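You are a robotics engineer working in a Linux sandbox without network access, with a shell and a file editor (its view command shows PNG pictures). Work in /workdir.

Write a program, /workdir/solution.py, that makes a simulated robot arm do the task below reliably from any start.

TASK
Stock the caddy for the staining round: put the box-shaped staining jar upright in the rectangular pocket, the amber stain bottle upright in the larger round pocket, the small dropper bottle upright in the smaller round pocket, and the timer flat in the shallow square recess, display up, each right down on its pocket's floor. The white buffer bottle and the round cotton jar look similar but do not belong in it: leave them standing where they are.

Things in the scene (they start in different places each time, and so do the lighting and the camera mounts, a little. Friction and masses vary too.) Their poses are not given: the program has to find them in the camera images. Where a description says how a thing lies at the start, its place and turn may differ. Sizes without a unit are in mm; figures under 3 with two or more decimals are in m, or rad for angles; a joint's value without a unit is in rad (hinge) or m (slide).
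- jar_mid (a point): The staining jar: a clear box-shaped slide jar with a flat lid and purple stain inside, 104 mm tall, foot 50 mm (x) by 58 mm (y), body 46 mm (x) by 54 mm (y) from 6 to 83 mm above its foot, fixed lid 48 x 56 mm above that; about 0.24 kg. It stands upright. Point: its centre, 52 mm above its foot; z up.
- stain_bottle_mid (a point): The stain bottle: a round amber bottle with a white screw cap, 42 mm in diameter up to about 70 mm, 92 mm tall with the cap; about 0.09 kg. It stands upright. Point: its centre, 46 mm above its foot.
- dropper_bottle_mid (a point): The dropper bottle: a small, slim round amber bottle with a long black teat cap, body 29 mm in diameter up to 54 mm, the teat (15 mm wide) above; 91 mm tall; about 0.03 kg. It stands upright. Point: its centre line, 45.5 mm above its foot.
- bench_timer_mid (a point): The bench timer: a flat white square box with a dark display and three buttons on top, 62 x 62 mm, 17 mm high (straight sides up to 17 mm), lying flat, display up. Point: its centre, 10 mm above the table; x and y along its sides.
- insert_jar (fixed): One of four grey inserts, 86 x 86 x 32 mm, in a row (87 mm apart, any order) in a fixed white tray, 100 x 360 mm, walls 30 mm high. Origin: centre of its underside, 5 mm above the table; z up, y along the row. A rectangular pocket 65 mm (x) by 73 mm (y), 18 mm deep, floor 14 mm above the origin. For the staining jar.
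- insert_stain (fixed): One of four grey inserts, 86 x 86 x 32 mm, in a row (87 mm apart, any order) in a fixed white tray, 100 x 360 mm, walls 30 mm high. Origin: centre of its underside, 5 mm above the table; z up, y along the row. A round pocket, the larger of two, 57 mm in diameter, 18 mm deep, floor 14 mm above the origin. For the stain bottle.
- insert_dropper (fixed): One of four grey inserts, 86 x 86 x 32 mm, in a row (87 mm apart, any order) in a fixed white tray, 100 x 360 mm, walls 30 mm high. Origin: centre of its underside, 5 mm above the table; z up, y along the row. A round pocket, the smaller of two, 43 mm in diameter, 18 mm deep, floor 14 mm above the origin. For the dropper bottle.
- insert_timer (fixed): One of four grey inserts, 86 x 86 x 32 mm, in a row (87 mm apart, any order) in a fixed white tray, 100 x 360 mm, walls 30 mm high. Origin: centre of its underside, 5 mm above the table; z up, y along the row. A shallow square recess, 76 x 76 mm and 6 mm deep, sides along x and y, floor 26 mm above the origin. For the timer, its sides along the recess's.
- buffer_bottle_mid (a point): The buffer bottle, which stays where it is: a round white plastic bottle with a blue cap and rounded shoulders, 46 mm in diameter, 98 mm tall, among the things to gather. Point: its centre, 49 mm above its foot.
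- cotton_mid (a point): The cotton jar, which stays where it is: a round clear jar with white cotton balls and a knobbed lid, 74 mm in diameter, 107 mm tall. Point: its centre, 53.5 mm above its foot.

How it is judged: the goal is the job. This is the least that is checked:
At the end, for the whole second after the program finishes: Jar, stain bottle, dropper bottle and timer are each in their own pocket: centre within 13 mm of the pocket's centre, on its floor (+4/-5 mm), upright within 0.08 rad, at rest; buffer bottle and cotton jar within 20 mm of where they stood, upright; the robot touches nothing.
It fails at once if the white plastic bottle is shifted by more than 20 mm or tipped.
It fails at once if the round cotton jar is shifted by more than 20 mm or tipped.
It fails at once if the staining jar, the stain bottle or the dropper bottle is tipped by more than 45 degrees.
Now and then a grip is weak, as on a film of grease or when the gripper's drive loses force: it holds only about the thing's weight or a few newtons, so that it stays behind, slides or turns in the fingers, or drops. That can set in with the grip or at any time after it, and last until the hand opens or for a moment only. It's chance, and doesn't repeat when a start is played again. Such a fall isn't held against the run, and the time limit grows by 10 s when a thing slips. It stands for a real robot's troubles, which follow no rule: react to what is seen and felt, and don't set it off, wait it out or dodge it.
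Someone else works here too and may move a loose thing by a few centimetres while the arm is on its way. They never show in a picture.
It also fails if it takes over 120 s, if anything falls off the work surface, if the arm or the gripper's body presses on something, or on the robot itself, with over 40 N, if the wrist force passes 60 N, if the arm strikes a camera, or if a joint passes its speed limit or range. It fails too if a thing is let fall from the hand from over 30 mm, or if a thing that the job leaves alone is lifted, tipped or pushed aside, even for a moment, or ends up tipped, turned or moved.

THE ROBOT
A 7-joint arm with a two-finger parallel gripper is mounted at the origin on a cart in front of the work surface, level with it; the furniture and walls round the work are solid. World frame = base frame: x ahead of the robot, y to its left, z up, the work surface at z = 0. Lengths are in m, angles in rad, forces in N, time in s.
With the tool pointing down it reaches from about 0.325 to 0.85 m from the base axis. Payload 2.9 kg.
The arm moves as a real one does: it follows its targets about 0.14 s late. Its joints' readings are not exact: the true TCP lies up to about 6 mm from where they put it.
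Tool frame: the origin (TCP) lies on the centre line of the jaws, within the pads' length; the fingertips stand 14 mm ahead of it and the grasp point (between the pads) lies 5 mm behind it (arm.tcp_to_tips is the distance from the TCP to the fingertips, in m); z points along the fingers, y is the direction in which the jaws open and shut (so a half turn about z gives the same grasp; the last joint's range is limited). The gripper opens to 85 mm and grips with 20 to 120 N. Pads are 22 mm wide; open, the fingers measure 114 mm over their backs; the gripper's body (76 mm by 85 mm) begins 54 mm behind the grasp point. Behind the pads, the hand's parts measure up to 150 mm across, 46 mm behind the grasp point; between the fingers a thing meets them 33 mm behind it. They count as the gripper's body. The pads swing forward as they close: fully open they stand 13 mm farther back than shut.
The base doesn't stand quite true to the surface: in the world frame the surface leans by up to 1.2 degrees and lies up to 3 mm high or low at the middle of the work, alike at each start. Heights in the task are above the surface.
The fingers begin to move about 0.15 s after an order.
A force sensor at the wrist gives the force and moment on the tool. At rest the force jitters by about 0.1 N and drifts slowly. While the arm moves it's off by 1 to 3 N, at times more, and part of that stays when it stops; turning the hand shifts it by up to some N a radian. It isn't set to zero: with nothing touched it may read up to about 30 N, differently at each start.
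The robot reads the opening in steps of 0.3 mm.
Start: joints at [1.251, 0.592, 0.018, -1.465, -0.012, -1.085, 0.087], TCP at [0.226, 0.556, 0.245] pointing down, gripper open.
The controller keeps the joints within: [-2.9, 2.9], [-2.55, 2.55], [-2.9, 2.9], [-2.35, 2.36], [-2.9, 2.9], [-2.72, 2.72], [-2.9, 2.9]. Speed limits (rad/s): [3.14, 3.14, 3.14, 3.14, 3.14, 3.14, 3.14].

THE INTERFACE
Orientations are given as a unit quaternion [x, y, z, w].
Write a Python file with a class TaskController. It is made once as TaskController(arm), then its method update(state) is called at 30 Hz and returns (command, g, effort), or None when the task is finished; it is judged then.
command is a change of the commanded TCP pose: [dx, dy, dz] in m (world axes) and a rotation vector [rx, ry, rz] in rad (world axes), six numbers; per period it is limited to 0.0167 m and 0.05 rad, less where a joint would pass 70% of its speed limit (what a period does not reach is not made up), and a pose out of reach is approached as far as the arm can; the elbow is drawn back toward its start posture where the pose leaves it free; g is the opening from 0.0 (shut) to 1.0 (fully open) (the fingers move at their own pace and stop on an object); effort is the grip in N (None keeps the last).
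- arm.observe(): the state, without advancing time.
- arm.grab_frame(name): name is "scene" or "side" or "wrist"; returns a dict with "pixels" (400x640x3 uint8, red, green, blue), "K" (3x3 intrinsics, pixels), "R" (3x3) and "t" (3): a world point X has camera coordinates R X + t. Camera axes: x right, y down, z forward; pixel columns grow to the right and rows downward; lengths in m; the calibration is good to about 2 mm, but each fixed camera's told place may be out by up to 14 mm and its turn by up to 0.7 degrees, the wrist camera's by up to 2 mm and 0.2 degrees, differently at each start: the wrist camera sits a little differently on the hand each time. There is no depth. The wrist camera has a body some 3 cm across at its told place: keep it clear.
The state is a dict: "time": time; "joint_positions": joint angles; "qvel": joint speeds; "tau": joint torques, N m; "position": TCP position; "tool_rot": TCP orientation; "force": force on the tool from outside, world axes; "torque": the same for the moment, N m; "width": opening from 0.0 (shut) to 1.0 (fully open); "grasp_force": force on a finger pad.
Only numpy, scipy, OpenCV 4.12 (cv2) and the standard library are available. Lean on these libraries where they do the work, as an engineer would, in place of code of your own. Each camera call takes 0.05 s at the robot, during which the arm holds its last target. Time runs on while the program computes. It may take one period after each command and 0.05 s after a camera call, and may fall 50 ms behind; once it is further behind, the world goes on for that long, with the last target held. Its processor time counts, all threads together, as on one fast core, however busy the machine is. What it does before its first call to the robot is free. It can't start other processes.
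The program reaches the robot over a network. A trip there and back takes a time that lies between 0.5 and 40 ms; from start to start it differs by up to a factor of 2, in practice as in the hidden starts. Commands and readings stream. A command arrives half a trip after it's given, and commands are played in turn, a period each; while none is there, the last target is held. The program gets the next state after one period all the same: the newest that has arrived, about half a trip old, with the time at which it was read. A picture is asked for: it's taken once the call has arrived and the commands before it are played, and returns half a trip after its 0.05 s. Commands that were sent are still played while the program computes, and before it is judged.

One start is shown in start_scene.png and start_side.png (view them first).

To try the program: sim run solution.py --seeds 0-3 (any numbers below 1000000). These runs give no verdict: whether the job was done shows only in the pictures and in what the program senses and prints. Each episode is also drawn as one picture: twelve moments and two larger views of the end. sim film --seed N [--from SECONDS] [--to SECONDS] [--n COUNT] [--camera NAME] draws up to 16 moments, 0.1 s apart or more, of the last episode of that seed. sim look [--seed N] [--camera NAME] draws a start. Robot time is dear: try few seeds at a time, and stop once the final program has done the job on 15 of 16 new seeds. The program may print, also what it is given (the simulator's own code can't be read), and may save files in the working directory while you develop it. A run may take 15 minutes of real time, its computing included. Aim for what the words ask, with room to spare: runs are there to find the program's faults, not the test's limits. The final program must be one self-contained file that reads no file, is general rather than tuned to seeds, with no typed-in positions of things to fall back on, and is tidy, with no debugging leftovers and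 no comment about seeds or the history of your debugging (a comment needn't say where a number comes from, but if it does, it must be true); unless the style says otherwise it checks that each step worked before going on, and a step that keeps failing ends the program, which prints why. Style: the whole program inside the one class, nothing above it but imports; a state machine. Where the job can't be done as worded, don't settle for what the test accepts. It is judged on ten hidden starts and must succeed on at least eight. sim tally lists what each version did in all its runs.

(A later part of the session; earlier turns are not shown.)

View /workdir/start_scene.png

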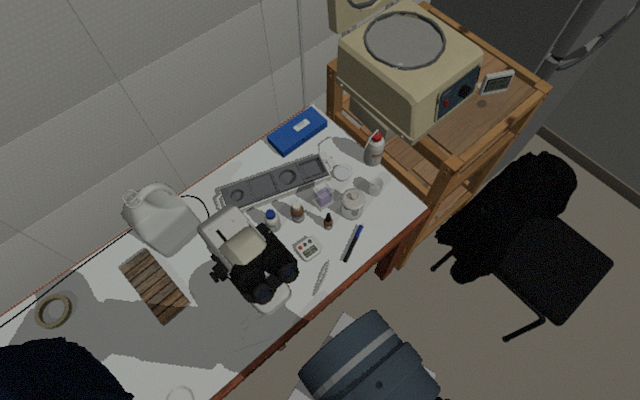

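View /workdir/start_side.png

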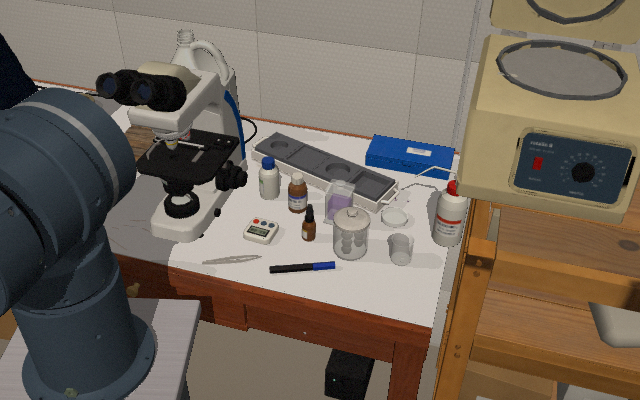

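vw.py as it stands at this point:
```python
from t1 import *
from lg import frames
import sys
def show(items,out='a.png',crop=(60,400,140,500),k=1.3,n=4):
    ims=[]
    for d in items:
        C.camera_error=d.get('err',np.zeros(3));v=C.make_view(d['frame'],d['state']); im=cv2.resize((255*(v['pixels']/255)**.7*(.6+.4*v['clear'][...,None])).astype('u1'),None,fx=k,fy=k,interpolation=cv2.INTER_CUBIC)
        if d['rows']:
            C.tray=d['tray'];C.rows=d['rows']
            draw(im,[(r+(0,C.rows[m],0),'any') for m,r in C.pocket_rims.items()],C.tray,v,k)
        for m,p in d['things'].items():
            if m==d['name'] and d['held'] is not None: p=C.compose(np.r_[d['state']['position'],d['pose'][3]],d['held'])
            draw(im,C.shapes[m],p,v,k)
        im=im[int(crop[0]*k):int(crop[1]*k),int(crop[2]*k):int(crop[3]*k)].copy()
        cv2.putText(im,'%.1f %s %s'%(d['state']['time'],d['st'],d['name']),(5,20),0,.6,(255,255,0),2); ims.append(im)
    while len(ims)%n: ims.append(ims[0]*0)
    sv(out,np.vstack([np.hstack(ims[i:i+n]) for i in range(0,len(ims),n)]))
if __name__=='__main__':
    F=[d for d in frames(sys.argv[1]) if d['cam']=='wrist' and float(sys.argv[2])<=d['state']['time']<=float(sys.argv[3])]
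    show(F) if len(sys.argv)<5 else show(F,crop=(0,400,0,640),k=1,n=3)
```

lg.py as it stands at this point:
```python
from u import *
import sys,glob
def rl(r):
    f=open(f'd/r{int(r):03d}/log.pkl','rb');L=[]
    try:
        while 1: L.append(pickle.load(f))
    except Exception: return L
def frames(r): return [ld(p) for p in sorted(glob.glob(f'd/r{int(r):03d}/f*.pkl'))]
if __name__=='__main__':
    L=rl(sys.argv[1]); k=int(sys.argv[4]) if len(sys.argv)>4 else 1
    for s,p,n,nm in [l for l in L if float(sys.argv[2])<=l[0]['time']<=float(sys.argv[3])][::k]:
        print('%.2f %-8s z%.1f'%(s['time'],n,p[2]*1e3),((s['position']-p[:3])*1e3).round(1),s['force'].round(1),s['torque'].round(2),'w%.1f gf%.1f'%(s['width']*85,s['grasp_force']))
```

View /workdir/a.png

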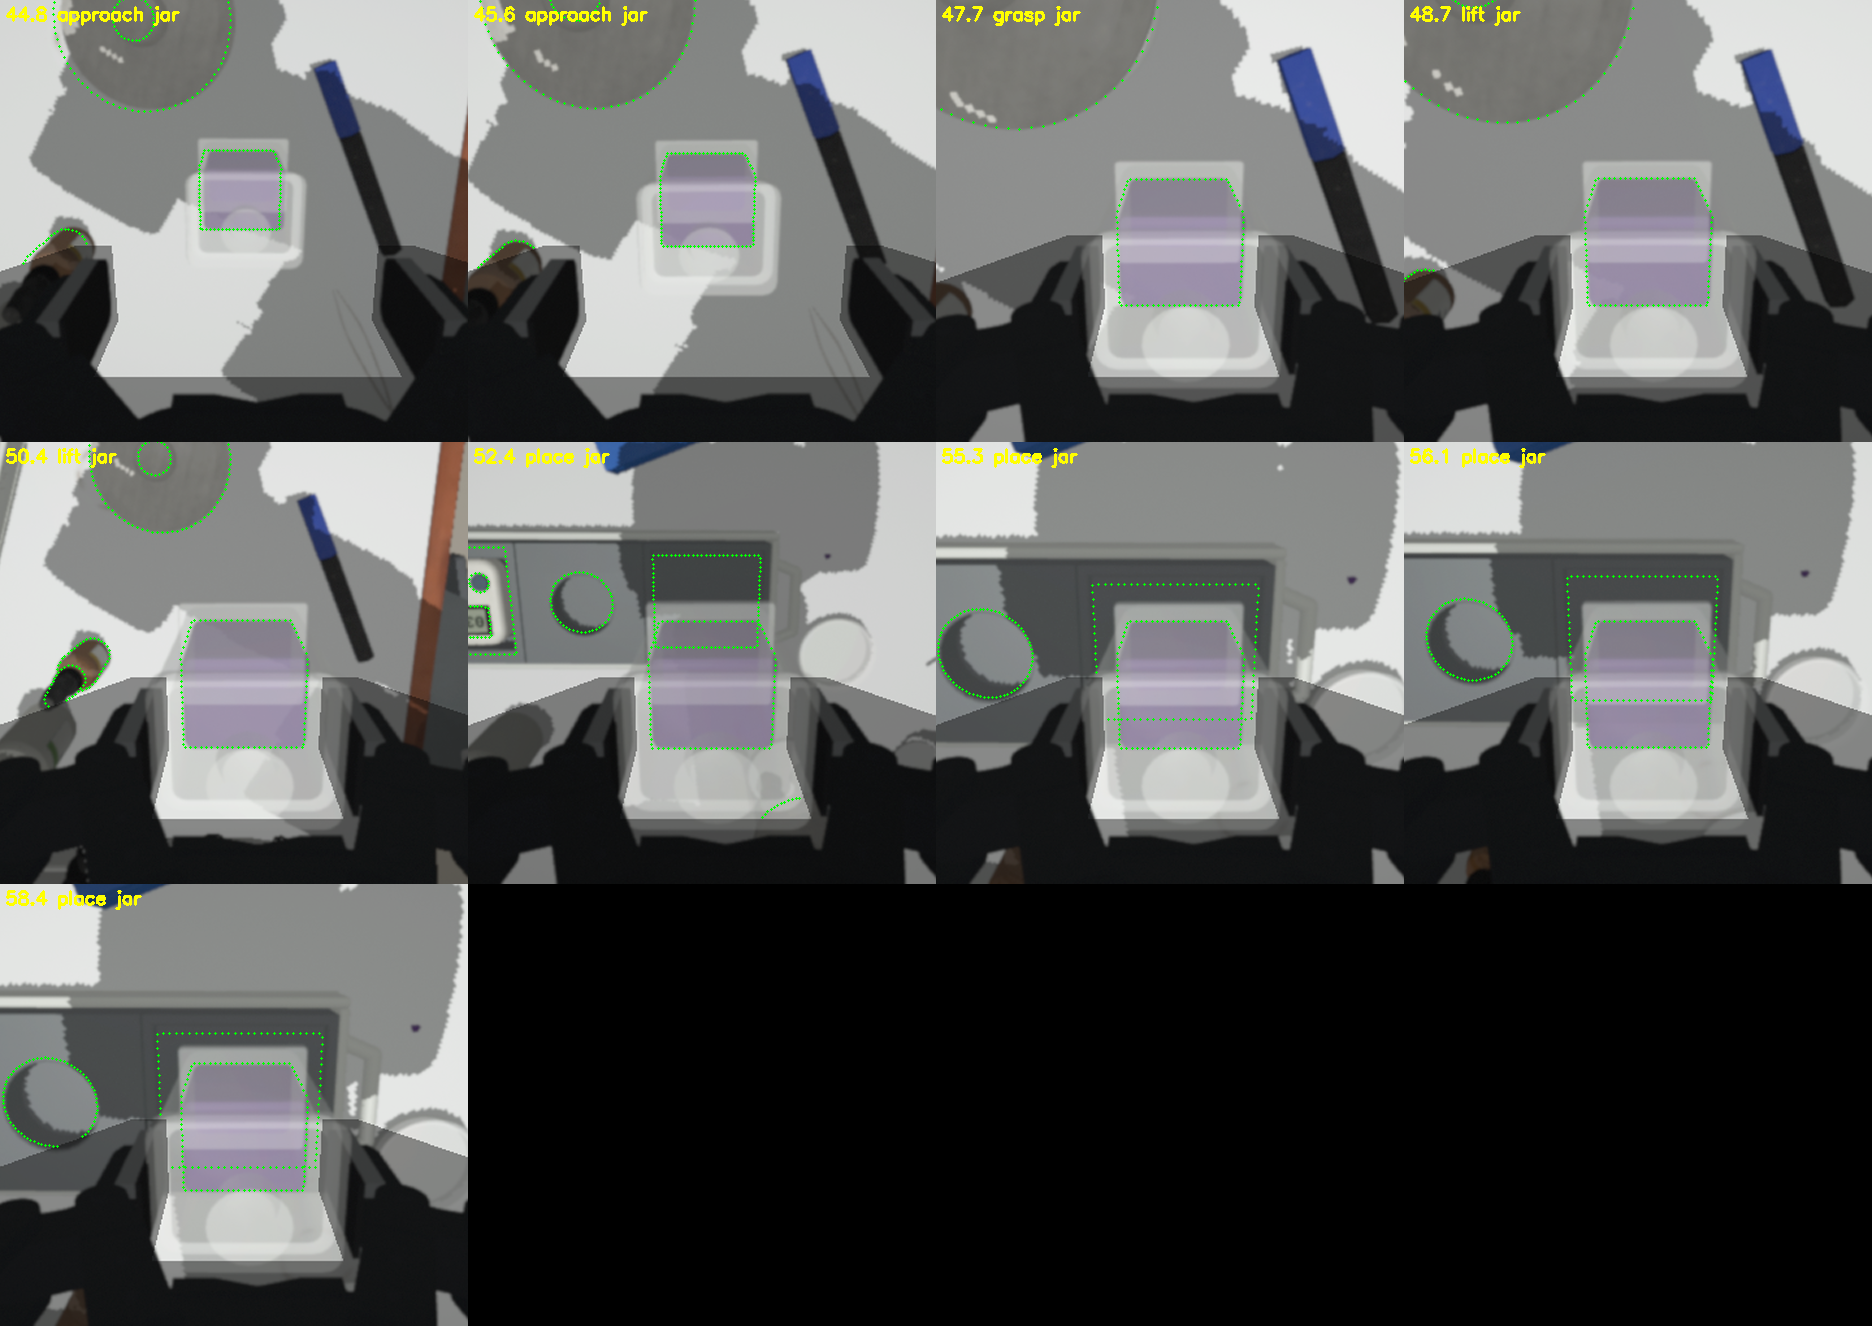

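```bash
cd /workdir && cat u.py; sed -n 1,30p t1.py; ls d; python3 vw.py 10 6 12 x
```

View /workdir/a.png

```text
import numpy as np, cv2, pickle
from scipy.spatial.transform import Rotation as Rot
np.set_printoptions(precision=4,suppress=True,linewidth=150)
def ld(p): return pickle.load(open(p,'rb'))
def sv(p,im,k=1): cv2.imwrite(p,cv2.resize(im[...,::-1],None,fx=k,fy=k,interpolation=cv2.INTER_CUBIC))
def proj(f,X):
    c=np.asarray(X)@f['R'].T+f['t']; p=c@f['K'].T; return p[...,:2]/p[...,2:]
def ray(f,uv):
    return -f['R'].T@f['t'], f['R'].T@np.linalg.solve(f['K'],[uv[0],uv[1],1.])
def onz(f,uv,z=0):
    o,d=ray(f,uv); return o+d*(z-o[2])/d[2]
def tri(*a):
    A=0;b=0
    for f,uv in a:
        o,d=ray(f,uv); d/=np.linalg.norm(d); P=np.eye(3)-np.outer(d,d); A=A+P;b=b+P@o
    return np.linalg.solve(A,b)
def ortho(f,z,x0,x1,y0,y1,r=.001):
    xs=np.arange(x0,x1,r); ys=np.arange(y1,y0,-r)
    X,Y=np.meshgrid(xs,ys); p=proj(f,np.stack([X,Y,X*0+z],-1)).astype('f')
    return cv2.remap(f['pixels'],p[...,0],p[...,1],cv2.INTER_CUBIC)
from u import *
import time,types
from solution import TaskController
C=TaskController(types.SimpleNamespace(tcp_to_tips=.014)); C.state={'time':0}
def draw(im,shape,pose,v,k):
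    for p,n,c in C.outline(shape,pose,v):
        for q in C.project(v,C.placed(pose,p)): cv2.circle(im,(int((q[0]+.5)*k),int((q[1]+.5)*k)),1,(0,255,0),-1)
if __name__=='__main__':
  ims=[]
  for p,ids in [('p1_0',(1,2,8,3)),('p2_0',(1,2,3,4)),('p2_1',(1,2,3,4)),('p2_2',(1,2,3,4)),('p2_3',(1,2,3,4))]:
    fr,log=ld(f'd/{p}.pkl')
    C.tray=C.spot_tray([C.make_view(fr[0][1][n]) for n in('scene','side')])
    V=[C.make_view(fr[i][1]['wrist'],fr[i][0]) for i in ids]; t=time.time()
    C.pose=np.r_[fr[1][0]["position"],-.45,0];C.microscope=C.spot_microscope(V[0]); print(p,C.microscope,C.fit(C.shapes['microscope'],C.microscope,V[:1])[1],time.time()-t)
    print(C.measure_tray(*V[1:3]),C.tray)
    I=[cv2.resize(v['pixels']//2+v['pixels']//2*v['clear'][...,None],None,fx=1,fy=1) for v in V]
    C.things={};C.spot_things(V[1]);C.middle=np.mean([p for n,p in C.things.items() if n in C.GRIPS],0)[:3];C.spot_things(V[3]);t=time.time()
    C.things['cotton']=C.spot_cotton([V[1],V[3],V[0]]); print(C.middle,C.things['cotton'],C.things.get('wash'),time.time()-t)
    for v,im in zip(V,I):
        draw(im,C.shapes['microscope'],C.microscope,v,1)
        for n,pose in C.things.items(): draw(im,C.shapes[n],pose,v,1)
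    t=time.time();o=C.best_order();print(o,time.time()-t)
    for n in o:
        t=time.time();r=C.plan_move(n,C.things,np.r_[C.tray,0]);C.name=n;C.plan=r[2:];C.pose=r[2];C.held=C.relative(r[2],C.things[n]);C.held_gap=.045
        print('  ',n,np.round(r[:2],3),r[2],r[3],C.held[0].round(3),round(C.plan_carry(C.place_pose())[0]+C.held[2],3),round(time.time()-t,2));C.things[n]=C.pocket(n)
    ims.append(np.hstack([I[0],I[1],I[3]]))
  sv('a.png',np.vstack(ims))
p0_0.pkl
p1_0.pkl
p2_0.pkl
p2_1.pkl
p2_2.pkl
p2_3.pkl
r000
r001
r002
r003
r004
r005
r006
r007
r008
r009
r010
```

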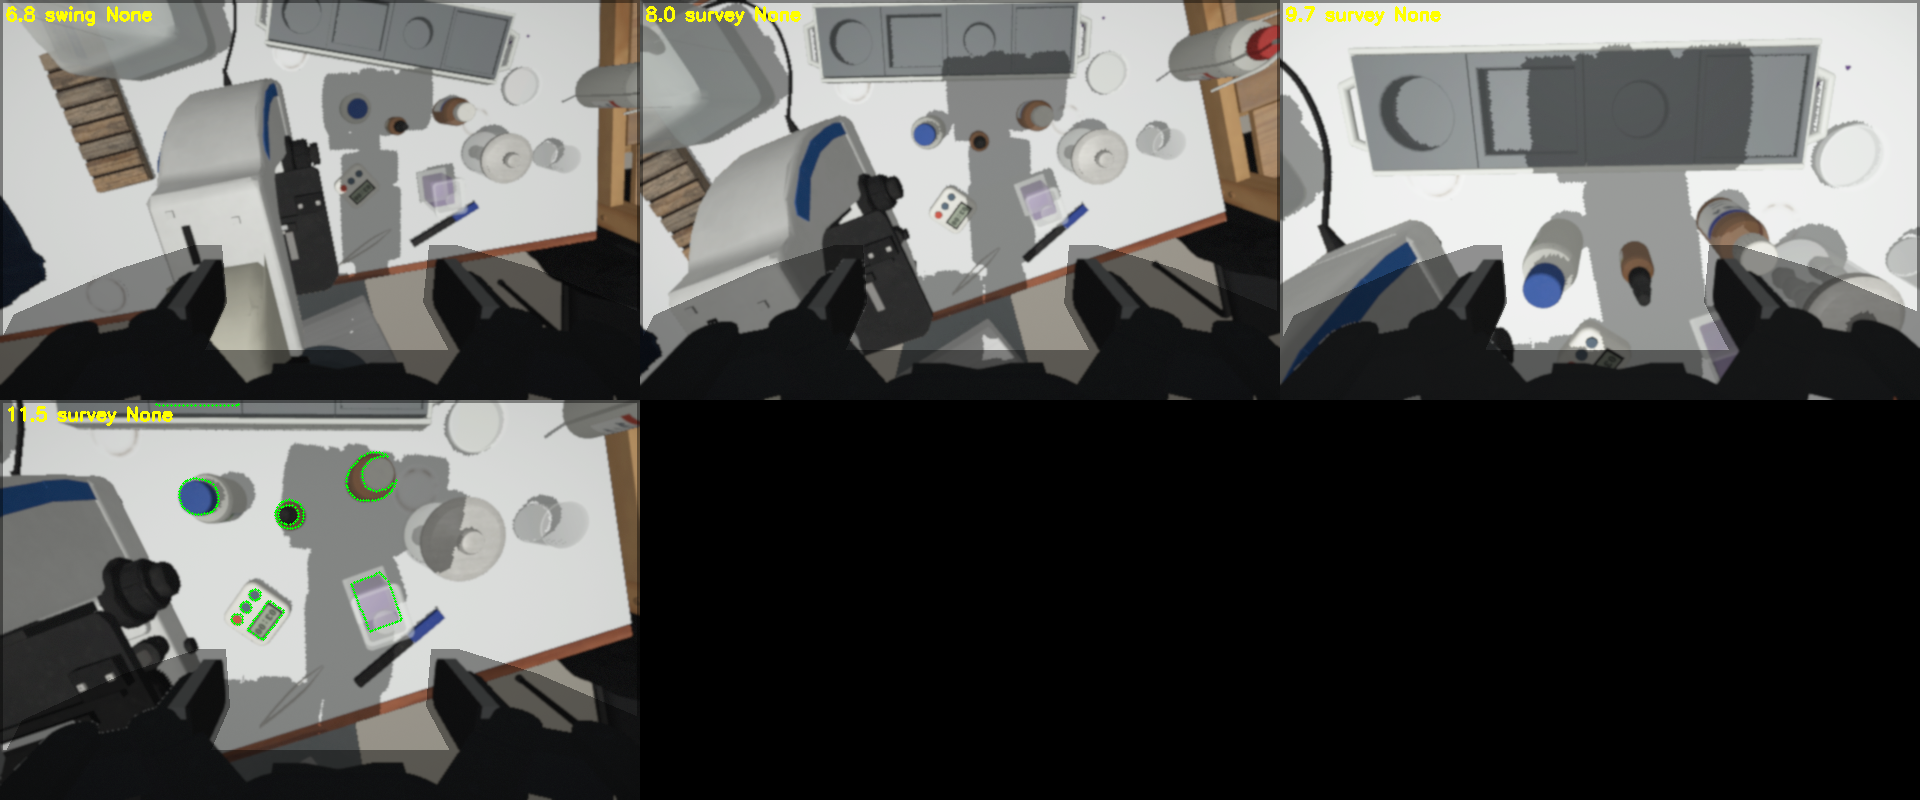

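```bash
cd /workdir && cat > t9.py <<'E'
from t1 import *
from lg import frames
import itertools
def sets():
    for p,ids in [('p1_0',(1,2,8)),('p2_0',(1,2,3)),('p2_1',(1,2,3)),('p2_2',(1,2,3)),('p2_3',(1,2,3))]:
        fr,log=ld(f'd/{p}.pkl')
        yield p,[fr[0][1][n] for n in('scene','side')],[(fr[i][1]['wrist'],fr[i][0]) for i in ids]
    import glob
    for r in range(len(glob.glob('d/r*'))):
        F=frames(r); yield r,[d['frame'] for d in F[:2]],[(d['frame'],d['state']) for d in F[2:5]]
def prep(fx,sh):
    C.camera_error=np.zeros(3);C.tray=C.spot_tray([C.make_view(f) for f in fx]); C.calibrate_camera(sh)
    return [C.make_view(*s) for s in sh]
if __name__=='__main__':
  ims=[]
  for p,fx,sh in sets():
    V=prep(fx,sh); sup=C.measure_tray(*V[1:3]); rows=(np.arange(4)-1.5)*.087
    s=[]
    for v in V:
        sc=lambda n,m:C.shift_scores([(C.pocket_rims[n]+(0,C.rows[m],0),'hollow')],C.tray,v,C.shift_grid(.002,.001)).max()
        s+=[[sc('jar','jar'),sc('timer','timer'),sc('jar','timer'),sc('timer','jar')]]
    print(p,'%.2f'%sup,[int(round(C.rows[n]/.087+1.5)) for n in C.rows],*np.round(s,2))
    u,w=np.meshgrid(np.arange(.19,-.19,-.0007),np.arange(.055,-.055,-.0007))
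    ims.append(cv2.putText((255*(C.sample(V[2]['pixels'],C.project(V[2],C.placed(C.tray,np.dstack([w,u,u*0+.037]))))/255)**.7).astype('u1'),str(p),(5,20),0,.6,(255,255,0),2))
  while len(ims)%3: ims.append(ims[0]*0)
  sv('a.png',np.vstack([np.hstack(ims[i:i+3]) for i in range(0,len(ims),3)]))
E
python3 t9.py
```

View /workdir/a.png

```text
p1_0 0.71 [2, 3, 1, 0] [0.74 0.54 0.28 0.59] [0.73 0.58 0.36 0.78] [0.79 0.51 0.39 0.63]
p2_0 0.64 [0, 3, 2, 1] [0.26 0.74 0.74 0.54] [0.25 0.92 0.77 0.54] [0.26 0.7  1.   0.54]
p2_1 0.72 [2, 0, 3, 1] [0.85 0.53 0.24 0.79] [0.8  0.48 0.19 0.88] [0.98 0.57 0.33 0.91]
p2_2 0.77 [2, 0, 3, 1] [0.81 0.54 0.27 0.77] [0.81 0.53 0.26 0.95] [1.   0.56 0.26 0.74]
p2_3 0.83 [2, 1, 0, 3] [0.9  0.54 0.27 0.87] [0.67 0.69 0.28 0.7 ] [0.82 0.77 0.28 0.78]
0 0.77 [2, 3, 1, 0] [0.96 0.54 0.27 0.91] [0.8  0.37 0.31 0.79] [0.89 0.53 0.32 0.58]
1 0.78 [0, 2, 1, 3] [0.66 0.54 0.24 0.67] [0.58 0.36 0.35 0.69] [0.96 0.95 0.27 0.65]
2 0.76 [2, 3, 1, 0] [0.96 0.54 0.27 0.92] [0.81 0.35 0.32 0.82] [0.89 0.53 0.31 0.58]
3 0.84 [2, 1, 0, 3] [0.9  0.47 0.25 0.86] [0.67 0.56 0.27 0.71] [0.85 0.78 0.29 0.72]
4 0.79 [0, 2, 1, 3] [0.66 0.53 0.25 0.67] [0.64 0.54 0.26 0.72] [0.96 0.94 0.27 0.64]
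5 0.77 [2, 3, 1, 0] [0.97 0.54 0.27 0.87] [0.8  0.54 0.27 0.8 ] [0.87 0.53 0.31 0.6 ]
6 0.76 [1, 3, 2, 0] [0.73 0.54 0.26 0.76] [0.78 0.54 0.26 0.94] [1.   0.7  0.27 0.79]
7 0.76 [1, 2, 3, 0] [0.98 0.55 0.29 0.92] [1.   0.52 0.39 0.96] [0.98 0.62 0.32 0.71]
8 0.76 [1, 3, 2, 0] [0.72 0.54 0.26 0.76] [0.78 0.54 0.26 0.94] [1.   0.69 0.27 0.79]
9 0.54 [1, 0, 3, 2] [0.26 0.78 0.83 0.54] [0.25 0.95 0.94 0.53] [0.3  0.61 0.84 0.53]
10 0.62 [0, 3, 1, 2] [0.27 0.89 0.97 0.54] [0.27 0.8  0.81 0.54] [0.3  0.64 0.85 0.54]
```

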